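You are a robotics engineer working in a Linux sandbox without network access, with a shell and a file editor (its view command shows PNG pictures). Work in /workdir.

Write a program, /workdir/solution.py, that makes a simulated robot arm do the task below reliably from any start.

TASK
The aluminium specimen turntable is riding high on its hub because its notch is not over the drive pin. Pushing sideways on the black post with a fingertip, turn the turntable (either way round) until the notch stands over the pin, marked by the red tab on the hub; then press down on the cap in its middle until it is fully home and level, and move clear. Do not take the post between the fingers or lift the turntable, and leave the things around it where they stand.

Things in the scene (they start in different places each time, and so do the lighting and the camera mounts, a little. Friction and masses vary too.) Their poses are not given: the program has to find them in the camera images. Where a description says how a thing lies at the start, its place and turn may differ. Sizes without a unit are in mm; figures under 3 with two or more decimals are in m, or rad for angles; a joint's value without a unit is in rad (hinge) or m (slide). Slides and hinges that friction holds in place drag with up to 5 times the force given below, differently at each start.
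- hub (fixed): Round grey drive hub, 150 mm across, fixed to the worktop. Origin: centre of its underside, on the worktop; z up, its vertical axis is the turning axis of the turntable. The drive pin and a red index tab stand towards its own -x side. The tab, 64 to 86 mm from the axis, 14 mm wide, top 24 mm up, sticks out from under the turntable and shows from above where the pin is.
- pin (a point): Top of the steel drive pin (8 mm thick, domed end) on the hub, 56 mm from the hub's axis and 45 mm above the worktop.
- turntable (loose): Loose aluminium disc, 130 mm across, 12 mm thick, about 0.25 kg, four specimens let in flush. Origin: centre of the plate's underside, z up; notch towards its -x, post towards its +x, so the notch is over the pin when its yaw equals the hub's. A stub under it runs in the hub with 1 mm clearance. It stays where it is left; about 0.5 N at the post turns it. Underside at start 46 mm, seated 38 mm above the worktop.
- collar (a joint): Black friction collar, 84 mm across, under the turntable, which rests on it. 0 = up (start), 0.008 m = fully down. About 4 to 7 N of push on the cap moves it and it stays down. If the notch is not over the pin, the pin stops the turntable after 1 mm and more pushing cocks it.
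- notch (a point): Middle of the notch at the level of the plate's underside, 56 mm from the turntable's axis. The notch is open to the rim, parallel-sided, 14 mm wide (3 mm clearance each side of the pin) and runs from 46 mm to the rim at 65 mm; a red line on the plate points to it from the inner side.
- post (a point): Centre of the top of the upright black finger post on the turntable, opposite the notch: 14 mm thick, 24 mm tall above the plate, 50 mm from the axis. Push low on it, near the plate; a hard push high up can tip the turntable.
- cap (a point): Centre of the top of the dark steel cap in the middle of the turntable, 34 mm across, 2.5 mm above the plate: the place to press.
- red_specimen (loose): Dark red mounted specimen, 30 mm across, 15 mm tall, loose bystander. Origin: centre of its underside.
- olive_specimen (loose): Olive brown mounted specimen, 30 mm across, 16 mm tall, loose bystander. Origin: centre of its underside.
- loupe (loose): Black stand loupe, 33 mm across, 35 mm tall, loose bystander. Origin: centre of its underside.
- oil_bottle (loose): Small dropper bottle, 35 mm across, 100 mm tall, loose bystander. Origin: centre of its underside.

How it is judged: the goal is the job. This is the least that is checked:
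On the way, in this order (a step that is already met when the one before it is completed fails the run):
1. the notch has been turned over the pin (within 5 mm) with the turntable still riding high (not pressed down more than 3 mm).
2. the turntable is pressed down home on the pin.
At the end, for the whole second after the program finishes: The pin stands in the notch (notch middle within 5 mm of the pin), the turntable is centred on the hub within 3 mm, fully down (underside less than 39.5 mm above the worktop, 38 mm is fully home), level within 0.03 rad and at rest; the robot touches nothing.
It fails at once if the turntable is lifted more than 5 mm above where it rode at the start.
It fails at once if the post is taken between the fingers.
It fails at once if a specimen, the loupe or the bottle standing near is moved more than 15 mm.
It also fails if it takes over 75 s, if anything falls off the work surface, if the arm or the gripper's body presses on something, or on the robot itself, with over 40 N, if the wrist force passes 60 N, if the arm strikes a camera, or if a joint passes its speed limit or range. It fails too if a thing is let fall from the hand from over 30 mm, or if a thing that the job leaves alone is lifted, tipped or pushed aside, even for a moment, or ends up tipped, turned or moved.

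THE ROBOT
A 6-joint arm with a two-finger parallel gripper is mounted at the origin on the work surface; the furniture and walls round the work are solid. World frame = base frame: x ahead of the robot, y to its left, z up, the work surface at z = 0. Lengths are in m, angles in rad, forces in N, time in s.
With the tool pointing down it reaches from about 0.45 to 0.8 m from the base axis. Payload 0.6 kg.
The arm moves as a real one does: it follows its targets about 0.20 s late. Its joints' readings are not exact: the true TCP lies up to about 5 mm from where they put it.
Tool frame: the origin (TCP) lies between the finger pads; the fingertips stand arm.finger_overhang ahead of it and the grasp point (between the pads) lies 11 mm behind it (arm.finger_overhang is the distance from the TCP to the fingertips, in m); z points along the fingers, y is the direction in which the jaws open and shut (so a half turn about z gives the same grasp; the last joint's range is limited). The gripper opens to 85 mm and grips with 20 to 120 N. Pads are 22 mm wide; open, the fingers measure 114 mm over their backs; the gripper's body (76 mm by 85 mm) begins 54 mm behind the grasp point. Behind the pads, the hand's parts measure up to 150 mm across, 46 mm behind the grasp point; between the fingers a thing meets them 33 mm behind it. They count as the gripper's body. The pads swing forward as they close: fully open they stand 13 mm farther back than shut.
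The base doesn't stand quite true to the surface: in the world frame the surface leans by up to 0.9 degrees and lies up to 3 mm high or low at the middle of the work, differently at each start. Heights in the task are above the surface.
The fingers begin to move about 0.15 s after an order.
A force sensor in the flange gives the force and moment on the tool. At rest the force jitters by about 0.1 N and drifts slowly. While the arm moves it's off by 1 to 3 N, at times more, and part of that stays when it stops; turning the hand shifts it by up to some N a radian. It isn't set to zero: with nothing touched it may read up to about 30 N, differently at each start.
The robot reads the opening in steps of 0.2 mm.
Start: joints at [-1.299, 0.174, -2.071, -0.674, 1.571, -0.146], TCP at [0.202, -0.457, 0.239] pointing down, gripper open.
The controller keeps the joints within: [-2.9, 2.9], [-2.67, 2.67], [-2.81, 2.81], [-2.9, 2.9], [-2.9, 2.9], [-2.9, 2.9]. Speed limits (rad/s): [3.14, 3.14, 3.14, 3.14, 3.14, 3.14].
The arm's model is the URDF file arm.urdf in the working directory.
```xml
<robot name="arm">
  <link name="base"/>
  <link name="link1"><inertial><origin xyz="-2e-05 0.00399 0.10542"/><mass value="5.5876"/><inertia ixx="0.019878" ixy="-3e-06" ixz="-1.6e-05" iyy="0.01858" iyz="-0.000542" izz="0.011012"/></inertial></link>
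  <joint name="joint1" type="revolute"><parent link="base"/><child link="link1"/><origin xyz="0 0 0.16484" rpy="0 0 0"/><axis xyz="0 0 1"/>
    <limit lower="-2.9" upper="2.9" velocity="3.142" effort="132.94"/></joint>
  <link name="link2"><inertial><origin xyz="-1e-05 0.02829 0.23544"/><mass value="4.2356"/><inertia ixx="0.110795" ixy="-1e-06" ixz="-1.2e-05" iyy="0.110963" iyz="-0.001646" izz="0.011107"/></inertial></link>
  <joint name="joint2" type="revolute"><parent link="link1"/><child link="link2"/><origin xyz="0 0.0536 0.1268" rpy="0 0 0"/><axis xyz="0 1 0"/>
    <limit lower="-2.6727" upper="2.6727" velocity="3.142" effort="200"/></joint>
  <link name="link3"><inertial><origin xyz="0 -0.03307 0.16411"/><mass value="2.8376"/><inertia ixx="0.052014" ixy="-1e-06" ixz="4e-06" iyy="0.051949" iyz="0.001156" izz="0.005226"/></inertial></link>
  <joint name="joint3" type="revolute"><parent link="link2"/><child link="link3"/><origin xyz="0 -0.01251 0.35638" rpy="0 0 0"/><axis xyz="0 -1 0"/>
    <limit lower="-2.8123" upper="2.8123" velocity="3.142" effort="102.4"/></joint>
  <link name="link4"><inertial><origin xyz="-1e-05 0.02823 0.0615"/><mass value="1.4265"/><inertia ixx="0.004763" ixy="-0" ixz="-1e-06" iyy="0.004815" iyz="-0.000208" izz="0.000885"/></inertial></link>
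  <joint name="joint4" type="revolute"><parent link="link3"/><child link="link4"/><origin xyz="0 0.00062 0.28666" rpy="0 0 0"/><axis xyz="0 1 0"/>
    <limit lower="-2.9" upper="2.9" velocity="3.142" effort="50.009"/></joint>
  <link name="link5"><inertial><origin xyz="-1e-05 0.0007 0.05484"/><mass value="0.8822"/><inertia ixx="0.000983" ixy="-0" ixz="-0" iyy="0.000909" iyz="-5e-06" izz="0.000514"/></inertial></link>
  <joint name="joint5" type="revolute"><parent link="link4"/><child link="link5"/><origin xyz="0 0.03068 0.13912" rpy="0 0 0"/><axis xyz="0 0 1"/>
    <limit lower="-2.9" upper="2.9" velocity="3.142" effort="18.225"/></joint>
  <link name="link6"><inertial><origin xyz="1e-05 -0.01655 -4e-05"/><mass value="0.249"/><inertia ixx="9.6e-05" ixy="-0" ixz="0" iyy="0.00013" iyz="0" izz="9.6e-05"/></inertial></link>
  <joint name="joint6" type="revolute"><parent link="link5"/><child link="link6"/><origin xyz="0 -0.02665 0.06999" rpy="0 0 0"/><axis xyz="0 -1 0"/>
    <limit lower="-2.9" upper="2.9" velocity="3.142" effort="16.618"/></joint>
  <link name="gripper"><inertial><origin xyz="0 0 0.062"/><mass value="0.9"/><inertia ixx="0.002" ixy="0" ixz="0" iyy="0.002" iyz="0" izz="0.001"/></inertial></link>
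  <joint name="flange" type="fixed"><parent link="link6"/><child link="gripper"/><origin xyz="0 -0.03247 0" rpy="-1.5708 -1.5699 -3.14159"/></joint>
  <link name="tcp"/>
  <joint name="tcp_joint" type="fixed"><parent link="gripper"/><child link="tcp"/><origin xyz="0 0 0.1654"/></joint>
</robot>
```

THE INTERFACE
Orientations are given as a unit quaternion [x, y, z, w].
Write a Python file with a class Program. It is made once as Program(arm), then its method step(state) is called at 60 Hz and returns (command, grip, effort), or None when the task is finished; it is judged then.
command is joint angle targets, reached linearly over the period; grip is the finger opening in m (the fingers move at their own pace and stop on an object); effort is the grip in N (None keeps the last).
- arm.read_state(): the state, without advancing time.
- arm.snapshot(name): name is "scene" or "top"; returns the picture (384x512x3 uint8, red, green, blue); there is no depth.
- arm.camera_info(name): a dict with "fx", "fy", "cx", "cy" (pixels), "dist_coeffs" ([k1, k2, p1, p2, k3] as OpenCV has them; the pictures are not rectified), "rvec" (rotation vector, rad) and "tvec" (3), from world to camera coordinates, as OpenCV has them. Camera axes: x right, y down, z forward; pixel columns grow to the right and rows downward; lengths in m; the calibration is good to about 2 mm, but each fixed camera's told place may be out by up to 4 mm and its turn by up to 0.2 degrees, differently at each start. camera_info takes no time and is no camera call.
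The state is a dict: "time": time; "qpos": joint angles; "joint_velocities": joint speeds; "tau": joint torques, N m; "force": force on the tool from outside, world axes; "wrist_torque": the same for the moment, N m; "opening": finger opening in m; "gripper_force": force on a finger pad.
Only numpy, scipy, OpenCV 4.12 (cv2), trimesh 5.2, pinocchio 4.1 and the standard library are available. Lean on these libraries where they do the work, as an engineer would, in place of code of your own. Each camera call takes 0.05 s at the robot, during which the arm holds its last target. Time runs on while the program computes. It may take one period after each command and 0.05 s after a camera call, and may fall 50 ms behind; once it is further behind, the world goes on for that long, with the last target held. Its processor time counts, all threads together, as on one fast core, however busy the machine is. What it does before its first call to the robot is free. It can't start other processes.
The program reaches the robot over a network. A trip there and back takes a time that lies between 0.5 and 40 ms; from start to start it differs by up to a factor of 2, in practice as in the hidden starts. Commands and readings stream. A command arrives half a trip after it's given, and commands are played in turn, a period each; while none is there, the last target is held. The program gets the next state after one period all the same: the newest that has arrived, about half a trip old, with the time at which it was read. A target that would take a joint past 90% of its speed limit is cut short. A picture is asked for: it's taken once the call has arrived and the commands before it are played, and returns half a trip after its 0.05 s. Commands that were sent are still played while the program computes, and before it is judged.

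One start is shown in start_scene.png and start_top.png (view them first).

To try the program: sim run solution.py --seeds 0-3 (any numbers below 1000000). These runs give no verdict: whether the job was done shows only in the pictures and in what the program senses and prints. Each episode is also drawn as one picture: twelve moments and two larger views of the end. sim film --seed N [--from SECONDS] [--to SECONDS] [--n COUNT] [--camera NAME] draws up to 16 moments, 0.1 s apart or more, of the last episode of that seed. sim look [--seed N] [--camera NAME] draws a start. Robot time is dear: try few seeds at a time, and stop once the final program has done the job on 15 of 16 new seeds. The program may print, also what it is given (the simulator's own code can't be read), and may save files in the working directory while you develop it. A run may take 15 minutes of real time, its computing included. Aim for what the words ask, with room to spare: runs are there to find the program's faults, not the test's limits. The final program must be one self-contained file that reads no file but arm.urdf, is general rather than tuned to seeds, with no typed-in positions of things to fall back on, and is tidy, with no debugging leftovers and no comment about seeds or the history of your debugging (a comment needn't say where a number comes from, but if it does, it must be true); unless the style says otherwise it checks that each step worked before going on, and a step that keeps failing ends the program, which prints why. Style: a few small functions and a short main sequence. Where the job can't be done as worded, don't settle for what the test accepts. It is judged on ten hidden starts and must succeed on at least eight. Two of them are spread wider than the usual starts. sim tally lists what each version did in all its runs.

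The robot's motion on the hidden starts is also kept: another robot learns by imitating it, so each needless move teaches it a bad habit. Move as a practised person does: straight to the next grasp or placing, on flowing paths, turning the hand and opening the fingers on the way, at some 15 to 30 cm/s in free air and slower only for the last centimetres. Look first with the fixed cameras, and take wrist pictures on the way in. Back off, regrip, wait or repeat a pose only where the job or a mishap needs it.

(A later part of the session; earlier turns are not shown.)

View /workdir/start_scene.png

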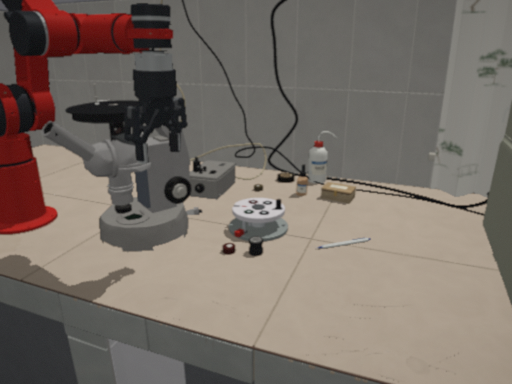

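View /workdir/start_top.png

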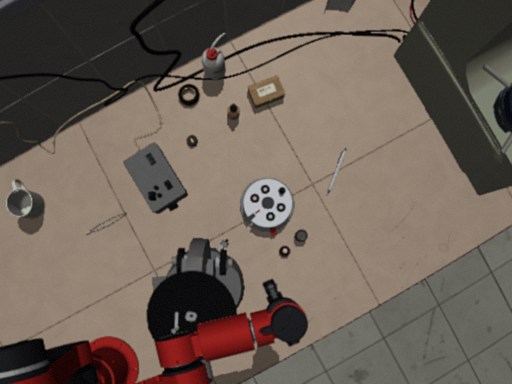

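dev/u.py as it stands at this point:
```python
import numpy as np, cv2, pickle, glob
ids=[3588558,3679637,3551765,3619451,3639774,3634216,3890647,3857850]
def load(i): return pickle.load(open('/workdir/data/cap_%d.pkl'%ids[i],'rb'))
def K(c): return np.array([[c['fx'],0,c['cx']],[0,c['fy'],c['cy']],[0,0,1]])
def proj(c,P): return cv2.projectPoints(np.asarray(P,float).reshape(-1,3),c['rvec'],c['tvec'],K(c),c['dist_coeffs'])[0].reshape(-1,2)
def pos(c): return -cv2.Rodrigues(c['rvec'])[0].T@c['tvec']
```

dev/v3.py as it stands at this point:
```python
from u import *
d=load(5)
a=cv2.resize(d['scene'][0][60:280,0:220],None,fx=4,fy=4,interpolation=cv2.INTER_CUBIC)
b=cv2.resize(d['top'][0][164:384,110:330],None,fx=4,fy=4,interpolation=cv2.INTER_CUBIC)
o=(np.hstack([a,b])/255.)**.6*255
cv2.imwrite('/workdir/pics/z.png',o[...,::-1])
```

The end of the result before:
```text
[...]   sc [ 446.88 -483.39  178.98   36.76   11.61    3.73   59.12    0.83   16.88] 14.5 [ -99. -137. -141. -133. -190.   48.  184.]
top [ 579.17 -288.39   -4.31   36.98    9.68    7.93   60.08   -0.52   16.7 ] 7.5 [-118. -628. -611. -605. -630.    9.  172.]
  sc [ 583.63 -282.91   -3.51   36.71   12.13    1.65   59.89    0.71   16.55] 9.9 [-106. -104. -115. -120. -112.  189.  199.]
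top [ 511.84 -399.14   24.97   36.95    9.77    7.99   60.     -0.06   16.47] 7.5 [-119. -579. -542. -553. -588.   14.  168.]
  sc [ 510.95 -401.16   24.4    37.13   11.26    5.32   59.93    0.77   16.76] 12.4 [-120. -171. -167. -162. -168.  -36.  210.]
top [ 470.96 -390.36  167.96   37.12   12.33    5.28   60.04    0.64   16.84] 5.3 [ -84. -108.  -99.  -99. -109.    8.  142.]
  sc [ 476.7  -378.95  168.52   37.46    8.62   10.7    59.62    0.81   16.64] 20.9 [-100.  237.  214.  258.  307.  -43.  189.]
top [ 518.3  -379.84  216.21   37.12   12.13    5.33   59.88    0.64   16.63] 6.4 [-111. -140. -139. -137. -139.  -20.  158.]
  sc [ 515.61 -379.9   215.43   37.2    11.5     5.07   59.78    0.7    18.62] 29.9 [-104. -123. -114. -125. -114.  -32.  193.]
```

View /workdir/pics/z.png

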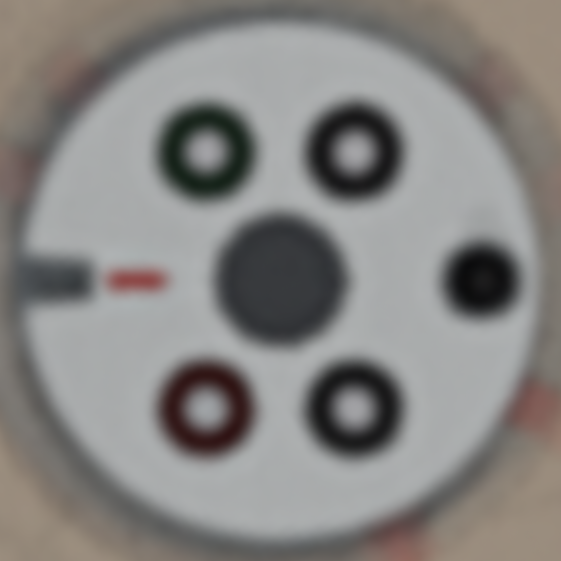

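```bash
cd /workdir; cat > solution.py <<'E'
"""Turn the specimen turntable by its post until the notch is over the pin, then press it home."""
import os

import cv2
import numpy as np
import pinocchio as pin
from scipy.ndimage import gaussian_filter1d
from scipy.optimize import least_squares

DT = 1 / 60
UP = np.array([0.0, 0.0, 1.0])

# The turntable and its hub.
PLATE_R, PLATE_TOP, TRAVEL = 0.065, 0.058, 0.008
CAP_R, CAP_H = 0.017, 0.0025
POST_AT, POST_R, POST_FOOT_R, POST_H = 0.050, 0.007, 0.009, 0.024
RING_AT, RING_R, RING_HOLE_R = 0.037, 0.012, 0.0055
RING_ANGLES = np.radians([60, 120, 240, 300])
PIN_AT = 0.056
TAB_SPAN, TAB_HALF_WIDTH, TAB_LEVELS = (0.064, 0.086), 0.007, (0.012, 0.024)

# The shut fingertips, and how they are moved.
TIP_HALF_WIDTH, TIP_HALF_THICK = 0.011, 0.007
SKIM = 0.007
AIR_SPEED, PUSH_SPEED, ACCEL, JOINT_SPEED = 0.28, 0.07, 0.6, 1.9


class Failure(Exception):
    """A step did not work; the message says why."""


def unit(angle):
    return np.array([np.cos(angle), np.sin(angle), 0.0])


def wrap(angle):
    return (angle + np.pi) % (2 * np.pi) - np.pi


class Camera:
    def __init__(self, info):
        self.K = np.array([[info["fx"], 0, info["cx"]], [0, info["fy"], info["cy"]], [0, 0, 1]])
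        self.dist, self.rvec, self.tvec = (np.asarray(info[k], float) for k in ("dist_coeffs", "rvec", "tvec"))
        self.R = cv2.Rodrigues(self.rvec)[0]
        self.origin = -self.R.T @ self.tvec

    def project(self, points):
        points = np.asarray(points, float).reshape(-1, 3)
        return cv2.projectPoints(points, self.rvec, self.tvec, self.K, self.dist)[0].reshape(-1, 2)

    def on_level(self, pixels, z):
        """Where the pixels' rays meet the level plane at height z."""
        flat = cv2.undistortPoints(np.asarray(pixels, float).reshape(-1, 1, 2), self.K, self.dist)
        rays = np.c_[flat.reshape(-1, 2), np.ones(len(flat))] @ self.R
        return self.origin + rays * (z - self.origin[2]) / rays[:, 2:]


def lean_at(tip):
    return np.radians(np.clip(21 - 115 * (np.hypot(*tip[:2]) - 0.62), 12, 32))


def hand_axes(tip, spin, lean):
    outward = unit(np.arctan2(tip[1], tip[0]) - 0.11)
    z = -np.cos(lean) * UP - np.sin(lean) * outward
    y = unit(spin) - UP * (unit(spin) @ z) / z[2]
    y /= np.linalg.norm(y)
    return np.column_stack([np.cross(y, z), y, z])


class Kinematics:
    def __init__(self, overhang):
        self.model = pin.buildModelFromUrdf("arm.urdf")
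        self.data = self.model.createData()
        self.frame = self.model.getFrameId("tcp")
        self.overhang = overhang

    def forward(self, q):
        pin.framesForwardKinematics(self.model, self.data, np.asarray(q))
        tcp = self.data.oMf[self.frame]
        return tcp.translation + self.overhang * tcp.rotation[:, 2], tcp.rotation.copy()

    def inverse(self, tip, axes, q):
        for _ in range(40):
            now, now_axes = self.forward(q)
            error = np.r_[tip - now - self.overhang * (axes - now_axes)[:, 2], pin.log3(axes @ now_axes.T)]
            if np.abs(error).max() < 2e-5:
                return q
            J = pin.computeFrameJacobian(self.model, self.data, q, self.frame, pin.LOCAL_WORLD_ALIGNED)
            change = np.linalg.solve(J.T @ J + 1e-6 * np.eye(6), J.T @ error)
            q = q + change / max(1, np.abs(change).max() / 0.4)
        raise Failure(f"the point {tip.round(3)} is out of reach")


def timed(kin, q, poses, speeds):
    """Joint targets, one per period, that run through the poses from rest to rest."""
    path, tips = [q], [kin.forward(q)[0]]
    for tip, axes in poses:
        path.append(kin.inverse(tip, axes, path[-1]))
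        tips.append(tip)
    path = np.array(path)
    turn = np.abs(np.diff(path, axis=0)).max(axis=1)
    length = np.maximum(np.linalg.norm(np.diff(tips, axis=0), axis=1), 0.04 * turn) + 1e-9
    v = np.r_[0, np.minimum(speeds, JOINT_SPEED * length / (turn + 1e-9))]
    v[-1] = 0
    for i in range(len(length)):
        v[i + 1] = min(v[i + 1], np.sqrt(v[i] ** 2 + 2 * ACCEL * length[i]))
    for i in reversed(range(len(length))):
        v[i] = min(v[i], np.sqrt(v[i + 1] ** 2 + 2 * ACCEL * length[i]))
    times = np.r_[0, np.cumsum(2 * length / (v[:-1] + v[1:]))]
    ticks = np.arange(-5 * DT, times[-1] + 7 * DT, DT)
    targets = np.column_stack([np.interp(ticks, times, joint) for joint in path.T])
    return gaussian_filter1d(targets, 2.5, axis=0, mode="nearest", radius=5)


def behind_post(centre, yaw, way, flip, gap=0.0):
    """The hand's pose with a finger's back `gap` behind the post, ready to turn the plate `way` round."""
    post = centre + POST_AT * unit(yaw)
    ahead = way * unit(yaw + np.pi / 2)
    axes = hand_axes(post, yaw + np.pi / 2 + flip, lean_at(post))
    face = axes[:, 1] * np.sign(axes[:, 1] @ ahead)
    height = SKIM + TIP_HALF_WIDTH * abs(axes[2, 0]) + TIP_HALF_THICK * abs(axes[2, 1])
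    if face[2] > 0:
        reach = TIP_HALF_THICK * (face @ ahead)
    else:
        reach = (TIP_HALF_THICK - face[2] * (POST_H - height)) / (face @ ahead)
    return post - (POST_R + reach + gap) * ahead + height * UP, axes


def bezier(points, count):
    s = np.linspace(0, 1, count + 1)[1:, None, None]
    points = np.array(points, float)[None]
    while points.shape[1] > 1:
        points = (1 - s) * points[:, :-1] + s * points[:, 1:]
    return points[:, 0]
E
cat > dev/exp1.py <<'E'
import sys,pickle;sys.path[:0]=['/workdir','/workdir/dev']
from solution import *
import u
class Program:
    def __init__(s,arm):
        s.arm=arm;s.kin=Kinematics(arm.finger_overhang);s.log=[];s.pics=[]
        s.id=int(abs(arm.camera_info('top')['tvec'][0])*1e7);s.i=u.ids.index(s.id)
        s.g=s.run();s.q=arm.read_state()['qpos']
    def step(s,st):
        s.st=st;q=next(s.g,None)
        if q is None:
            pickle.dump((s.log,s.pics),open('/workdir/data/e1_%d.pkl'%s.i,'wb'));return None
        s.q=q;s.log.append((st,q));return q,0.,40.
    def look(s,tag):
        for _ in range(30): yield s.q
        s.pics.append((tag,s.st,s.q,s.arm.snapshot('top'),s.arm.snapshot('scene')))
    def run(s):
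        x,y,yaw=pickle.load(open('/workdir/data/fine.pkl','rb'))[s.i];C=np.array([x,y,PLATE_TOP])
        way={0:1,3:1}[s.i];turn={0:np.radians(100),3:np.radians(150)}[s.i]
        tip0,R0=s.kin.forward(s.q);spin0=np.arctan2(R0[1,1],R0[0,1])
        mid=yaw+way*turn/2+np.pi/2
        flip=spin0+.5+wrap(2*(mid-spin0-.5))/2-mid
        e,Re=behind_post(C,yaw,way,flip,.014)
        P=bezier([tip0,tip0+.15*unit(-.6),e+.15*UP,e+.07*UP,e],50)
        f=np.clip(np.linspace(0,1,51)[1:]/.85,0,1);f=f*f*(3-2*f)
        poses=[(p,hand_axes(p,spin0+k*(yaw+np.pi/2+flip-spin0),k*lean_at(C+POST_AT*unit(yaw)))) for p,k in zip(P,f)]
        yield from timed(s.kin,s.q,poses,np.clip((P[:,2]-e[2])*4,.04,AIR_SPEED))
        yield from s.look(yaw)
        a=yaw
        for b in yaw+way*turn*np.array([.33,.66,.9,1]):
            yield from timed(s.kin,s.q,[behind_post(C,t,way,flip) for t in np.linspace(a,b,20)[1:]],np.full(19,PUSH_SPEED))
            yield from s.look(b);a=b
        e,Re=behind_post(C,a,way,flip,.005)
        P=bezier([e,e+.02*UP,C+.03*UP,C+.012*UP],15)
        yield from timed(s.kin,s.q,[(p,Re) for p in P],np.full(15,.1))
        yield from s.look('cap')
        f0=s.st['force'][2];p=P[-1].copy()
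        while s.st['force'][2]-f0<6 and p[2]>.05:
            p[2]-=.006*DT;yield s.kin.inverse(p,Re,s.q)
        P=bezier([p,p+.15*UP,p+.15*UP+.15*unit(-2.0)],20)
        yield from timed(s.kin,s.q,[(p,Re) for p in P],np.full(20,.25))
        yield from s.look('end')
E
sim run dev/exp1.py --seeds 0,3 || sim run dev/exp1.py --seeds 0; ls pics data
```

```text
seed 0: ran (14.49 s)
  peaks (forces smoothed over 0.04 s; joint_speed as a share of its limit): {'wrist_N': 9.18, 'joint_speed': 0.48}
seed 3: ran (16.42 s)
  peaks (forces smoothed over 0.04 s; joint_speed as a share of its limit): {'wrist_N': 7.97, 'joint_speed': 0.61}
seed 0 drawn, picture: /workdir/pics/film_10_0.png
seed 3 drawn, picture: /workdir/pics/film_10_3.png
2 run
data:
cap_3551765.pkl
cap_3588558.pkl
cap_3619451.pkl
cap_3634216.pkl
cap_3639774.pkl
cap_3679637.pkl
cap_3857850.pkl
cap_3890647.pkl
coarse.pkl
e1_0.pkl
e1_3.pkl
fine.pkl

pics:
all_scene.png
all_top.png
film_10_0.png
film_10_3.png
look_1.png
look_2.png
o.png
z.png
```

View /workdir/pics/film_10_3.png

```bash
cd /workdir; cat > dev/a1.py <<'E'
import sys;sys.path[:0]=['/workdir']
from solution import *
from u import *
np.set_printoptions(suppress=True,linewidth=200,precision=1)
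kin=Kinematics(.008);rows=[]
def plot(ys,t,name,h=220,W=1500):
    im=np.full((h,W,3),255,np.uint8);lo,hi=ys.min(),ys.max()
    for k in range(int(t[-1])+1):
        x=int(k/t[-1]*W);cv2.line(im,(x,0),(x,h),(220,220,220));cv2.putText(im,str(k),(x,h-3),0,.4,(0,0,0))
    y0=int((hi-0)/(hi-lo)*(h-1));cv2.line(im,(0,y0),(W,y0),(180,180,180))
    for y,c in zip(ys.T,[(0,0,255),(0,160,0),(255,0,0),(0,0,0),(200,0,200),(0,180,180)]):
        cv2.polylines(im,[np.c_[t/t[-1]*W,(hi-y)/(hi-lo)*(h-1)].astype(np.int32)],False,c)
    cv2.putText(im,'%s %.2f..%.2f'%(name,lo,hi),(5,15),0,.5,(0,0,0));return im
if __name__=='__main__':
  pl=[]
  for i in (0,3):
    log,pics=pickle.load(open('data/e1_%d.pkl'%i,'rb'));d=load(i)
    x,y,yaw=pickle.load(open('/workdir/data/fine.pkl','rb'))[i];C=np.array([x,y,PLATE_TOP])
    T=[];S=[]
    for tag,st,q,top,sc in pics:
        tip,R=kin.forward(st['qpos']);print(tag,st['time'],(tip-kin.forward(q)[0])*1e3,(st['qpos']-q)*1e3,st['force'],st['opening'])
        for im,n,L in((top,'top',T),(sc,'scene',S)):
            c=d[n+'_info'];u=proj(c,C)[0].astype(int)-(38,45)
            z=cv2.resize(im[u[1]:u[1]+76,u[0]:u[0]+76],None,fx=4,fy=4,interpolation=cv2.INTER_CUBIC)[...,::-1].copy()
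            for a in(-1,1):
              for b in(-1,1):
                p=(proj(c,tip+R@[a*.011,b*.007,0])[0]-u+.5)*4;cv2.circle(z,tuple(p.astype(int)),1,(0,255,0),-1)
            L.append(z)
    rows+=[np.hstack(T[:6]),np.hstack(S[:6])]
    t=np.array([s['time'] for s,q in log]);Q=np.array([s['qpos'] for s,q in log]);Cq=np.array([q for s,q in log])
    Qd=np.column_stack([np.interp(t-.2,t,c) for c in Cq.T])
    pl+=[plot((Q-Qd)*1e3,t,'q-cmd(delayed)'),plot(np.array([kin.forward(a)[0]-kin.forward(b)[0] for a,b in zip(Q,Qd)])*1e3,t,'tip err'),plot(np.array([s['force']-log[0][0]['force'] for s,q in log]),t,'F')]
  cv2.imwrite('pics/z.png',np.vstack(rows));cv2.imwrite('pics/p.png',np.vstack(pl))
E
python3 dev/a1.py
```

View /workdir/pics/z.png

View /workdir/pics/p.png

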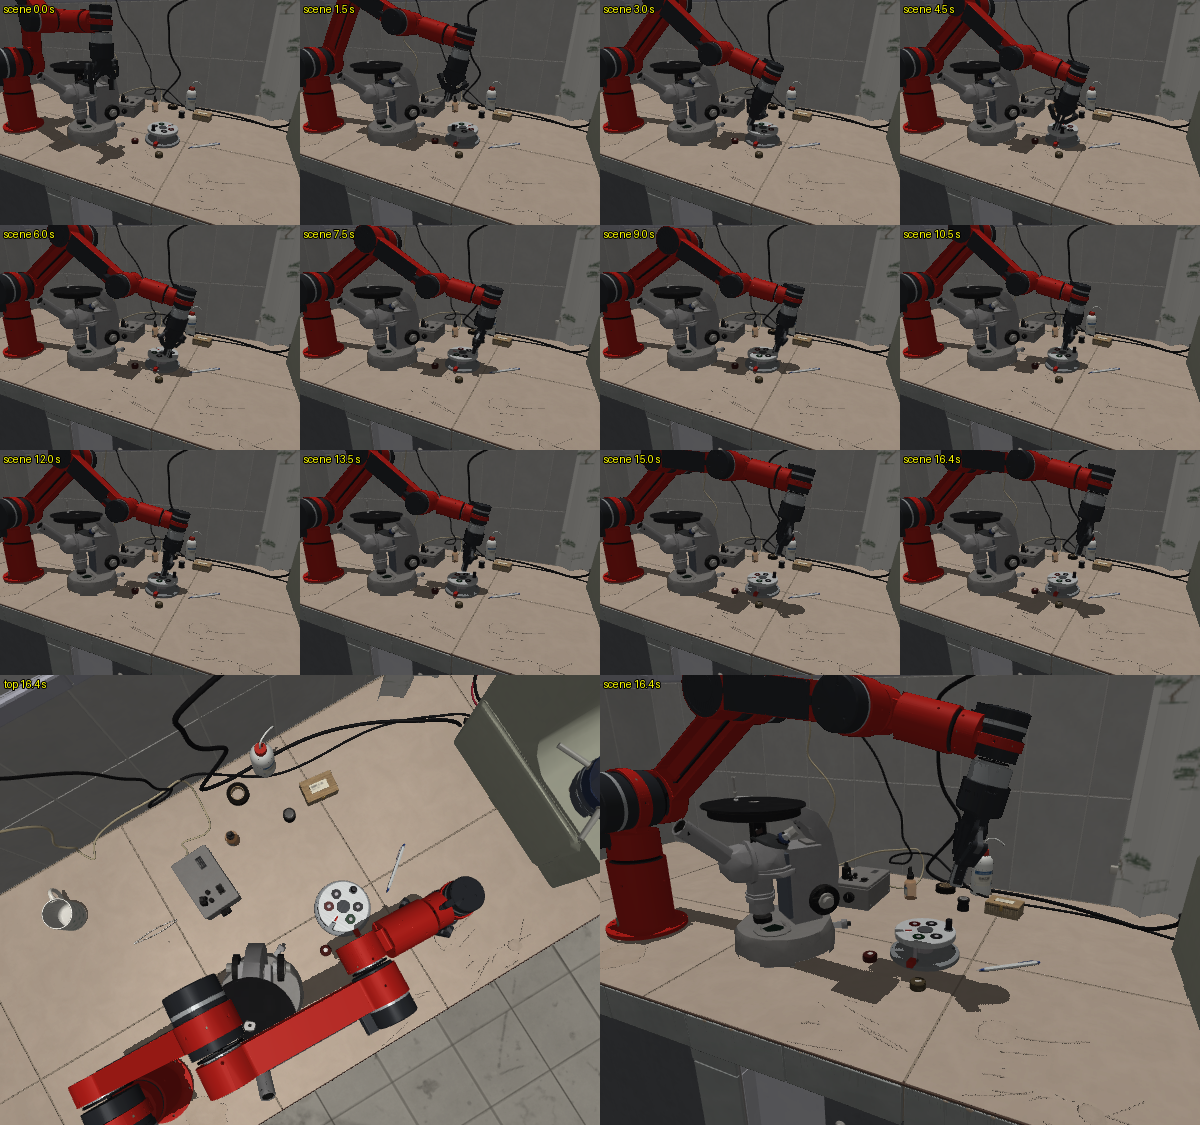

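```text
2.313187247176782 3.0833 [ 0.1 -0.1  0.1] [-0.  -0.2  0.1  0.  -0.  -0. ] [ 0.2  5.7 -6. ] 0.0
2.8891459003349107 4.7667 [0.3 0.1 0.1] [ 0.3 -0.   0.3 -0.1  0.5  2. ] [-5.2  2.8 -3.8] -0.0
3.465104553493039 6.1083 [0.3 0.1 0.3] [ 0.4 -0.5  0.1  0.1  0.4  1.4] [-8.1 -0.6 -1.6] -0.0
3.8839835739716784 7.3417 [-0.4  0.6 -0.7] [ 0.2  0.6 -0.9  0.4 -0.1  1.3] [-9.  -5.1 -7.8] -0.0
4.058516499171112 8.4167 [-0.2 -0.1  0. ] [-0.1 -0.1 -0.2  0.1 -0.5  0.9] [-10.3  -7.4  -7.9] -0.0
cap 10.1 [-0.1 -0.1  0.2] [-0.3 -0.3 -0.1  0.2 -0.  -0.1] [-10.2  -8.7  -7.5] 0.0
end 13.0917 [0.3 0.4 0. ] [ 0.7 -0.4 -0.7 -0.2  0.2  0.2] [-9.4 -7.9 -8. ] 0.0
3.1101814457876182 3.1333 [ 0.1 -0.1  0.1] [ 0.  -0.2  0.1  0.1  0.   0. ] [ 2.  -3.9 -0.5] 0.0
3.9741194255248113 5.0917 [-0.1  0.2 -0.1] [-0.  -0.1 -0.3  0.5  0.1  1.5] [ 3.1 -1.9 -0.8] -0.0
4.8380574052620045 6.7083 [-0.3 -0.3  0.1] [-0.5 -0.2 -0.4 -0.5 -0.3  1.4] [ 2.5 -0.5 -0.1] -0.0
5.466375935979963 8.1333 [-0.2 -0.  -0.1] [-0.2 -0.  -0.3 -0.  -0.2  1.3] [ 1.4 -0.3 -0. ] -0.0
5.728175323779112 9.25 [-0.1 -0.1  0. ] [-0.3 -0.  -0.  -0.1  0.2  1.1] [ 1.  -0.2  0.2] -0.0
cap 10.925 [ 0.1 -0.2  0.2] [-0.   0.   0.7  0.4  0.1 -0. ] [1.6 0.3 0.7] 0.0
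end 15.0083 [0.3 0.4 0. ] [ 0.6 -0.6 -1.  -0.4  0.1  0.2] [1.3 0.6 0. ] 0.0
```

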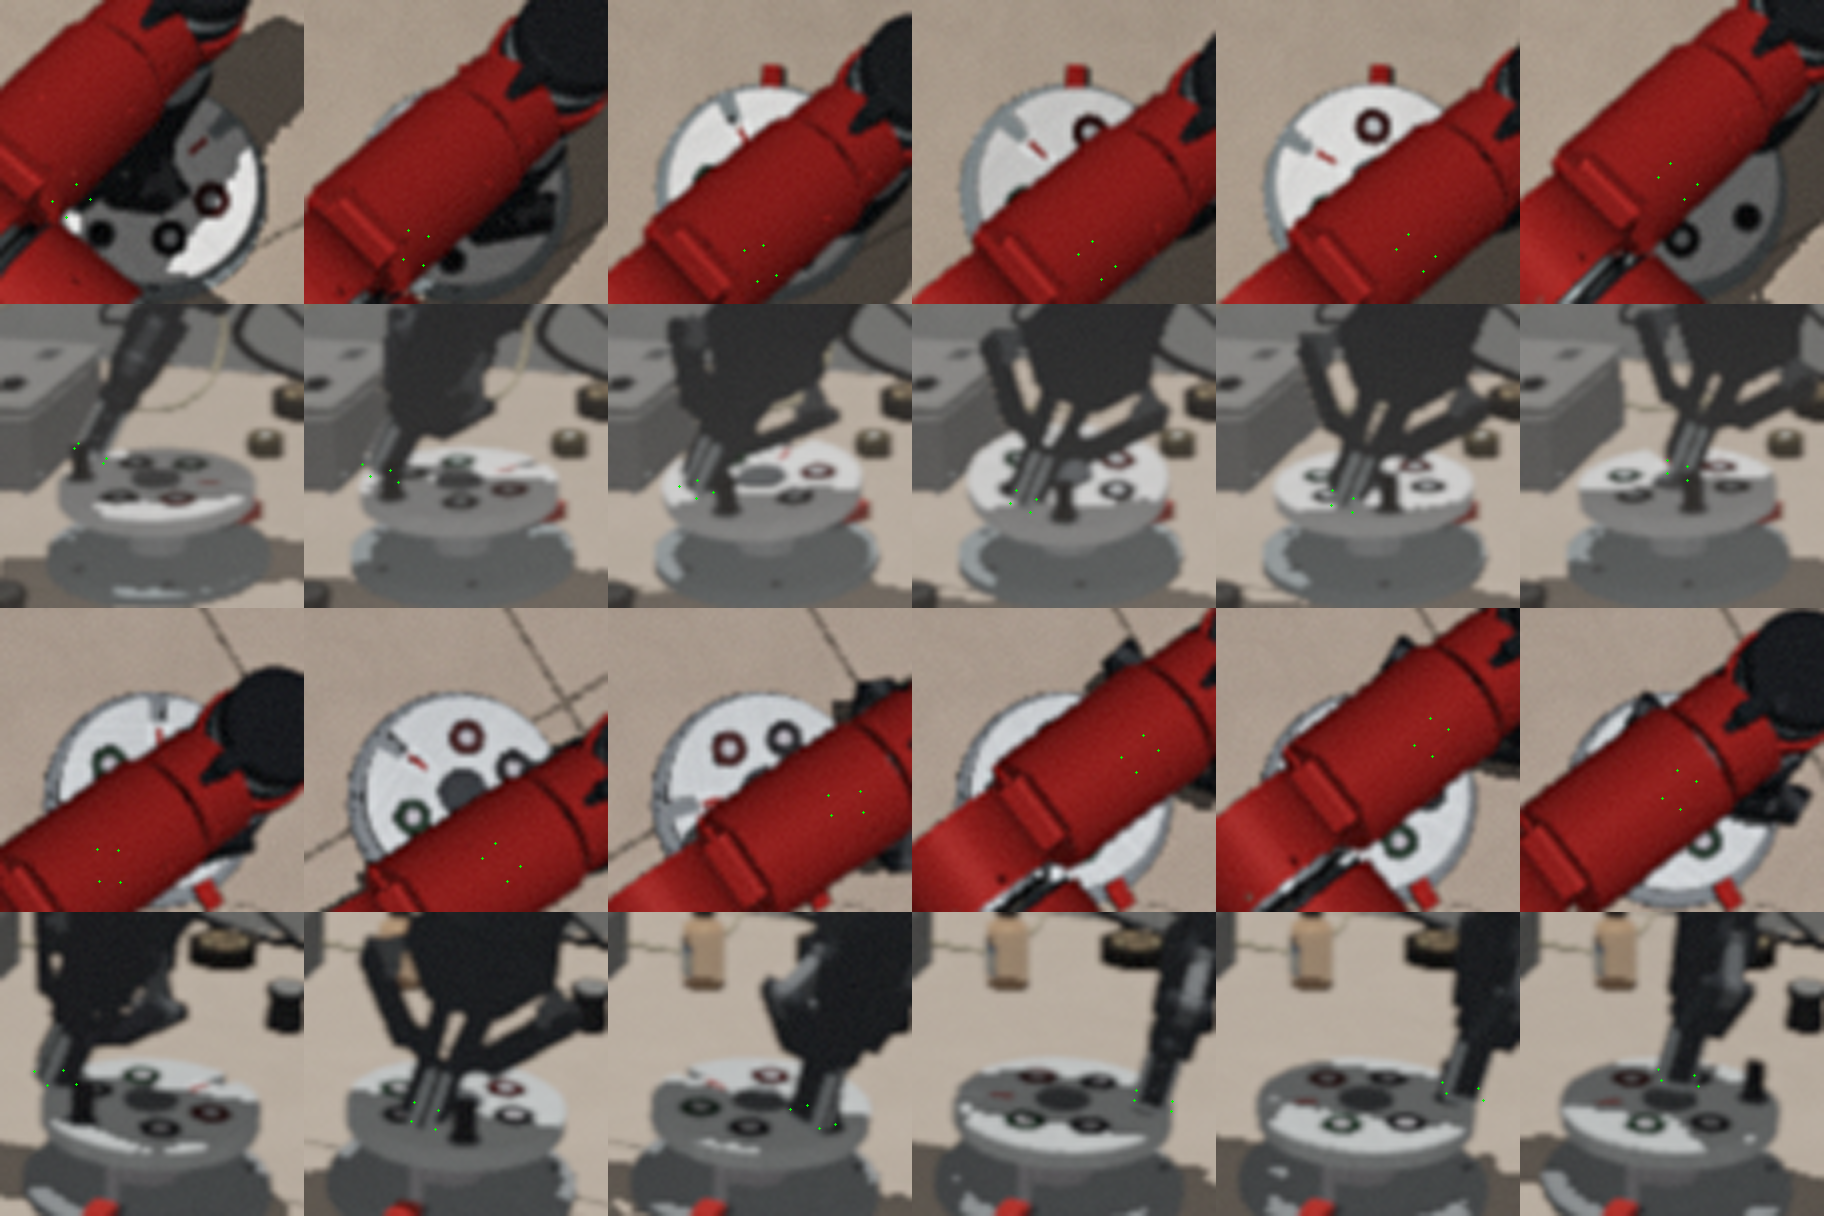

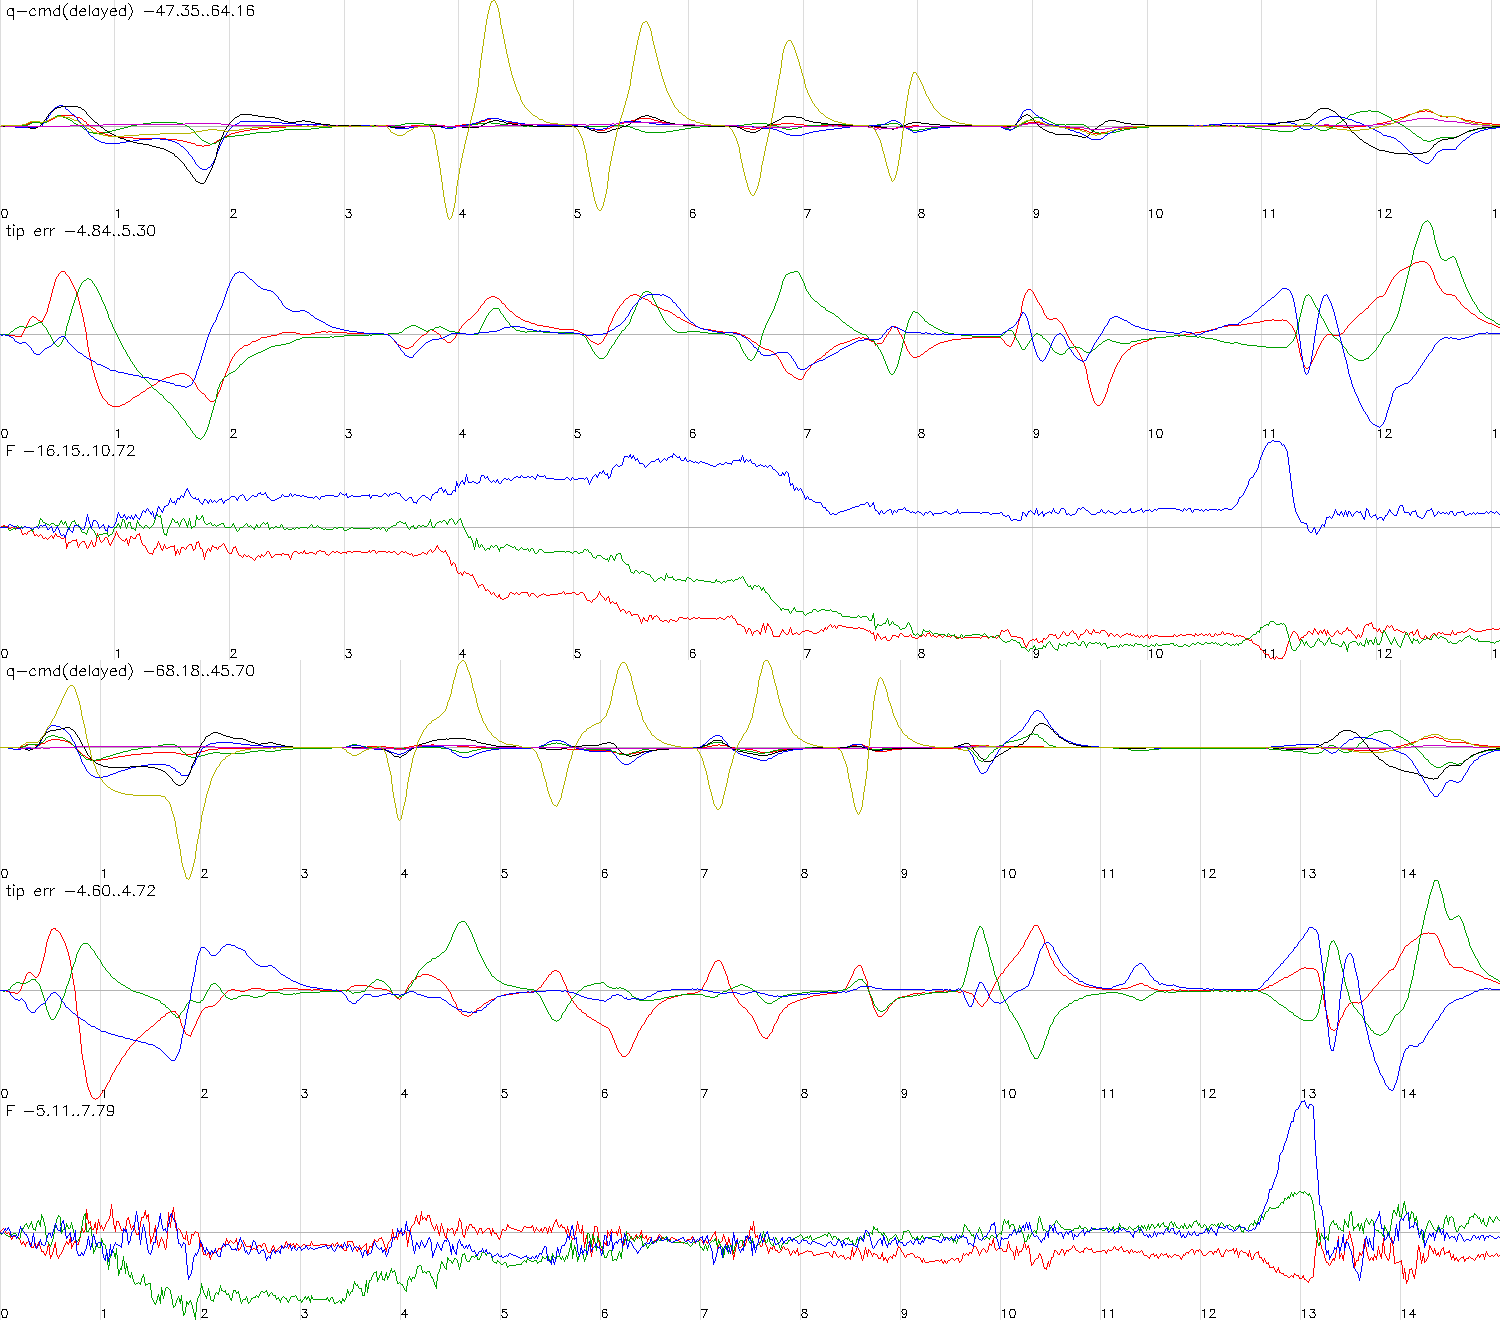

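```bash
cd /workdir; cat > dev/fit.py <<'E'
import sys;sys.path[:0]=['/workdir']
from solution import *
FINE=6
CIRCLE=np.array([unit(a) for a in np.linspace(0,2*np.pi,24,endpoint=False)])
def soften(a,s): return cv2.GaussianBlur(a,(0,0),s)
HP=1.3;WIN=1.8;POW=6
def plate_shapes(centre,yaw):
    post=centre+POST_AT*unit(yaw);side=.0013*unit(yaw+np.pi/2)
    shapes=[(np.array([centre-r*unit(yaw)+s for r in(.028,.043) for s in(side,-side)]),60)]
    for a in RING_ANGLES:
        ring=centre+RING_AT*unit(yaw+a)
        shapes+=[(ring+RING_R*CIRCLE,20),(ring+RING_HOLE_R*CIRCLE,230)]
    shapes+=[(np.r_[centre+CAP_R*CIRCLE,centre+CAP_R*CIRCLE+CAP_H*UP],90),(post+POST_FOOT_R*CIRCLE,20),(np.r_[post+POST_R*CIRCLE,post+POST_R*CIRCLE+POST_H*UP],20)]
    return shapes
class View:
    H=36
    def __init__(s,cam,image,centre):
        s.cam,s.centre=cam,centre
        mid=cam.project(centre)[0].round();s.corner=mid-s.H;s.n=2*s.H+1
        s.rgb=cv2.getRectSubPix(image,(s.n,s.n),tuple(mid)).astype(np.float32)
        g=s.rgb[...,1];s.detail=g-soften(g,HP);s.power=soften(s.detail**2,WIN)+1
        s.mask=s.draw([(centre+.062*CIRCLE,255)],0)
    def draw(s,shapes,ground=255):
        canvas=np.full((s.n*FINE,)*2,ground,np.uint8)
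        px=((s.cam.project(np.vstack([p for p,_ in shapes]))-s.corner+.5)*FINE-.5)*16
        k=0
        for p,v in shapes:
            cv2.fillConvexPoly(canvas,cv2.convexHull(px[k:k+len(p)].round().astype(np.int32)),v,cv2.LINE_8,4);k+=len(p)
        return soften(cv2.resize(canvas,(s.n,s.n),interpolation=cv2.INTER_AREA).astype(np.float32)/255,.65)
    def model(s,pose):
        P=s.draw(plate_shapes(s.centre+[pose[0],pose[1],0],pose[2]));return P-soften(P,HP)
    def compare(s,P):
        pp=soften(P*P,WIN)+1e-4;pi=soften(P*s.detail,WIN)
        c=np.clip(pi/np.sqrt(pp*s.power),0,1)
        return s.detail*pp/np.maximum(pi,1e-2)-P,c**POW*s.mask
    def score(s,pose):
        P=s.model(pose);return (s.compare(P)[1]*P*P).sum()
STEP=np.array([.001,.001,.025])
def fit(views,pose,slack,spread=0,it=5):
    pose=np.array(pose,float)
    if spread:
        ys=pose[2]+np.arange(-spread,spread+1e-6,.05);pose[2]=max(ys,key=lambda y:sum(v.score([0,0,y]) for v in views))
    Js=[np.array([(v.model(pose+d)-v.model(pose-d)).ravel()/2 for d in np.diag(STEP)]).T for v in views]
    for _ in range(it):
        H=np.diag([1,1,0.])*(STEP[0]/slack)**2;g=-H@(pose/STEP)
        for v,J in zip(views,Js):
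            r,w=v.compare(v.model(pose));Jw=J.T*w.ravel()/.08**2
            H=H+Jw@J;g=g+Jw@r.ravel()
        H[2,2]+=1e-6
        pose+=STEP*np.clip(np.linalg.solve(H,g),-2,2)
    return pose,np.linalg.inv(H)*np.outer(STEP,STEP)
E
cat > dev/a2.py <<'E'
from fit import *
from u import load
import pickle,time
np.set_printoptions(suppress=True,linewidth=200,precision=2)
co=pickle.load(open('/workdir/data/coarse.pkl','rb'))
U=np.array([1e3,1e3,57.296])
def init(d,c0):
    out={}
    C=np.r_[c0[:2],PLATE_TOP];yaw=c0[2]
    for n in('top','scene'):
        cam=Camera(d[n+'_info']);c=C.copy()
        if n=='scene':
            v=View(cam,d[n][0],c);P=v.draw(plate_shapes(c,yaw));P=P-soften(P,HP)
            sc=cv2.matchTemplate(v.detail,P[8:-8,8:-8],cv2.TM_CCORR);sh=np.array(cv2.minMaxLoc(sc)[3])-8
            c=cam.on_level(cam.project(c)+sh,PLATE_TOP)[0]
        for k in range(2):
            p,cov=fit([View(cam,d[n][0],c)],[0,0,yaw],.01);c=c+[p[0],p[1],0];yaw=p[2]
        out[n]=(cam,c,yaw);C=c
        print('  ',n,np.r_[c[:2],yaw]*U,np.sqrt(np.diag(cov))*U,View(cam,d[n][0],c).score([0,0,yaw]),View(cam,d[n][0],c).score([0,0,yaw+np.pi]))
    return out
if __name__=='__main__':
  for i in range(8):
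    print(i);o=init(load(i),co[i])
    if i in(0,3):
        log,pics=pickle.load(open('data/e1_%d.pkl'%i,'rb'))
        for tag,st,q,top,sc in pics:
            if not isinstance(tag,str):y=tag
            vs=[View(o['top'][0],top,o['top'][1]),View(o['scene'][0],sc,o['scene'][1])]
            s='%6.1f'%np.degrees(y)
            for V in(vs[:1],vs[1:],vs):
                t=time.time();p,cov=fit(V,[0,0,y],.0007,.35);s+=' | %s %.2f'%((p-[0,0,y])*U,cov[2,2]**.5*57.3)
            print(s,round(time.time()-t,3))
E
python3 dev/a2.py
```

```text
0
   top [ 487.5  -358.64  132.63] [0.07 0.07 0.1 ] 14.841473 13.4564295
   scene [ 494.74 -347.66  132.23] [0.21 0.23 0.29] 3.3368804 2.7648125
 132.5 | [-0.08 -0.    0.1 ] 0.25 | [ 0.49  0.68 -0.08] 0.37 | [-0.    0.07  0.05] 0.19 0.019
 165.5 | [-0.66  0.03  7.57] 1.01 | [-0.81 -0.28  6.77] 0.39 | [-0.8  -0.27  6.77] 0.34 0.019
 198.5 | [-0.01 -0.92 12.76] 1.22 | [ 0.86 -0.24 22.21] 1.39 | [ 0.98  0.22 21.29] 1.01 0.019
 222.5 | [-0.95 -0.3  -3.29] 0.95 | [0.94 0.   3.58] 0.93 | [-0.96 -0.53 -2.92] 0.78 0.019
 232.5 | [ 0.46 -1.7  11.09] 0.35 | [ 0.32 -1.12  8.95] 0.39 | [ 0.3  -1.15 10.09] 0.22 0.019
 232.5 | [ 0.29 -0.83 10.09] 0.35 | [ 0.32 -0.77 10.42] 0.32 | [ 0.31 -0.82 10.18] 0.23 0.019
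 232.5 | [ 0.22 -0.98 10.02] 0.10 | [-0.03 -1.29  9.58] 0.28 | [ 0.19 -1.01  9.95] 0.10 0.018
1
   top [ 512.52 -401.76   22.61] [0.07 0.07 0.1 ] 14.51397 13.377633
   scene [ 516.79 -407.22   22.11] [0.16 0.17 0.25] 4.512508 2.80692
2
   top [ 503.19 -350.28  350.73] [0.07 0.07 0.11] 14.009075 13.064806
   scene [ 498.27 -347.67  350.44] [0.21 0.22 0.3 ] 3.3027015 2.392926
3
   top [ 454.2  -480.37  178.17] [0.07 0.07 0.11] 14.391466 13.008213
   scene [ 447.99 -482.31  178.35] [0.16 0.15 0.23] 4.6014557 4.097614
 178.2 | [ 0.06  0.09 -0.17] 1.01 | [0.15 0.14 0.08] 0.26 | [0.15 0.09 0.02] 0.19 0.019
 227.7 | [-0.34 -1.16  7.33] 0.17 | [-0.23 -0.87  8.02] 0.29 | [-0.33 -1.1   7.36] 0.14 0.019
 277.2 | [ 0.76 -0.21  2.53] 0.35 | [ 0.64 -0.59  3.42] 0.30 | [ 0.81 -0.5   3.07] 0.16 0.019
 313.2 | [ 1.08  0.79 -3.32] 1.00 | [0.71 0.69 1.26] 0.34 | [0.85 0.74 1.02] 0.32 0.019
 328.2 | [0.29 1.58 0.67] 0.54 | [0.17 1.22 0.35] 0.29 | [0.22 1.45 0.41] 0.24 0.019
 328.2 | [ 0.6   0.22 -1.23] 1.09 | [0.2  1.23 0.11] 0.28 | [0.18 1.15 0.19] 0.25 0.019
 328.2 | [-0.28  1.05  0.09] 0.11 | [0.04 0.96 0.04] 0.20 | [-0.21  1.03  0.09] 0.09 0.019
4
   top [ 579.17 -288.39   -4.29] [0.07 0.07 0.1 ] 14.859087 13.626547
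   scene [ 584.67 -281.87   -3.87] [0.27 0.29 0.37] 2.3319075 1.5189241
5
   top [ 511.88 -399.14   24.96] [0.07 0.07 0.1 ] 14.474646 13.374575
   scene [ 512.31 -400.01   24.55] [0.18 0.19 0.29] 3.6833224 2.3415132
6
   top [ 471.02 -390.35  167.96] [0.07 0.07 0.1 ] 14.906324 13.552717
   scene [ 477.92 -378.21  167.93] [0.16 0.17 0.25] 4.433238 3.686152
7
   top [ 518.35 -379.85  216.21] [0.07 0.07 0.1 ] 15.017046 13.736118
   scene [ 516.72 -378.89  215.64] [0.22 0.23 0.31] 3.1127214 2.8818698
```

```bash
cd /workdir; sim film --seed 0 --from 3.5 --to 8 --n 16 --camera scene; cat > dev/a3.py <<'E'
from a1 import *
L=[]
for i,ks in((0,(1,2,3,4)),(3,(1,2))):
  log,pics=pickle.load(open('data/e1_%d.pkl'%i,'rb'));d=load(i)
  x,y,yaw=pickle.load(open('/workdir/data/fine.pkl','rb'))[i];C=np.array([x,y,PLATE_TOP])
  for k in ks:
    tag,st,q,top,im=pics[k];c=d['scene_info'];u=proj(c,C)[0].astype(int)-(32,42)
    z=cv2.resize(im[u[1]:u[1]+64,u[0]:u[0]+64],None,fx=9,fy=9,interpolation=cv2.INTER_LANCZOS4)[...,::-1]
    L.append((255*(z/255.)**.7).astype(np.uint8))
cv2.imwrite('pics/z.png',np.vstack([np.hstack(L[:3]),np.hstack(L[3:])]))
E
python3 dev/a3.py
```

View /workdir/pics/z.png

```text
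picture: /workdir/pics/part_0_0.png
```

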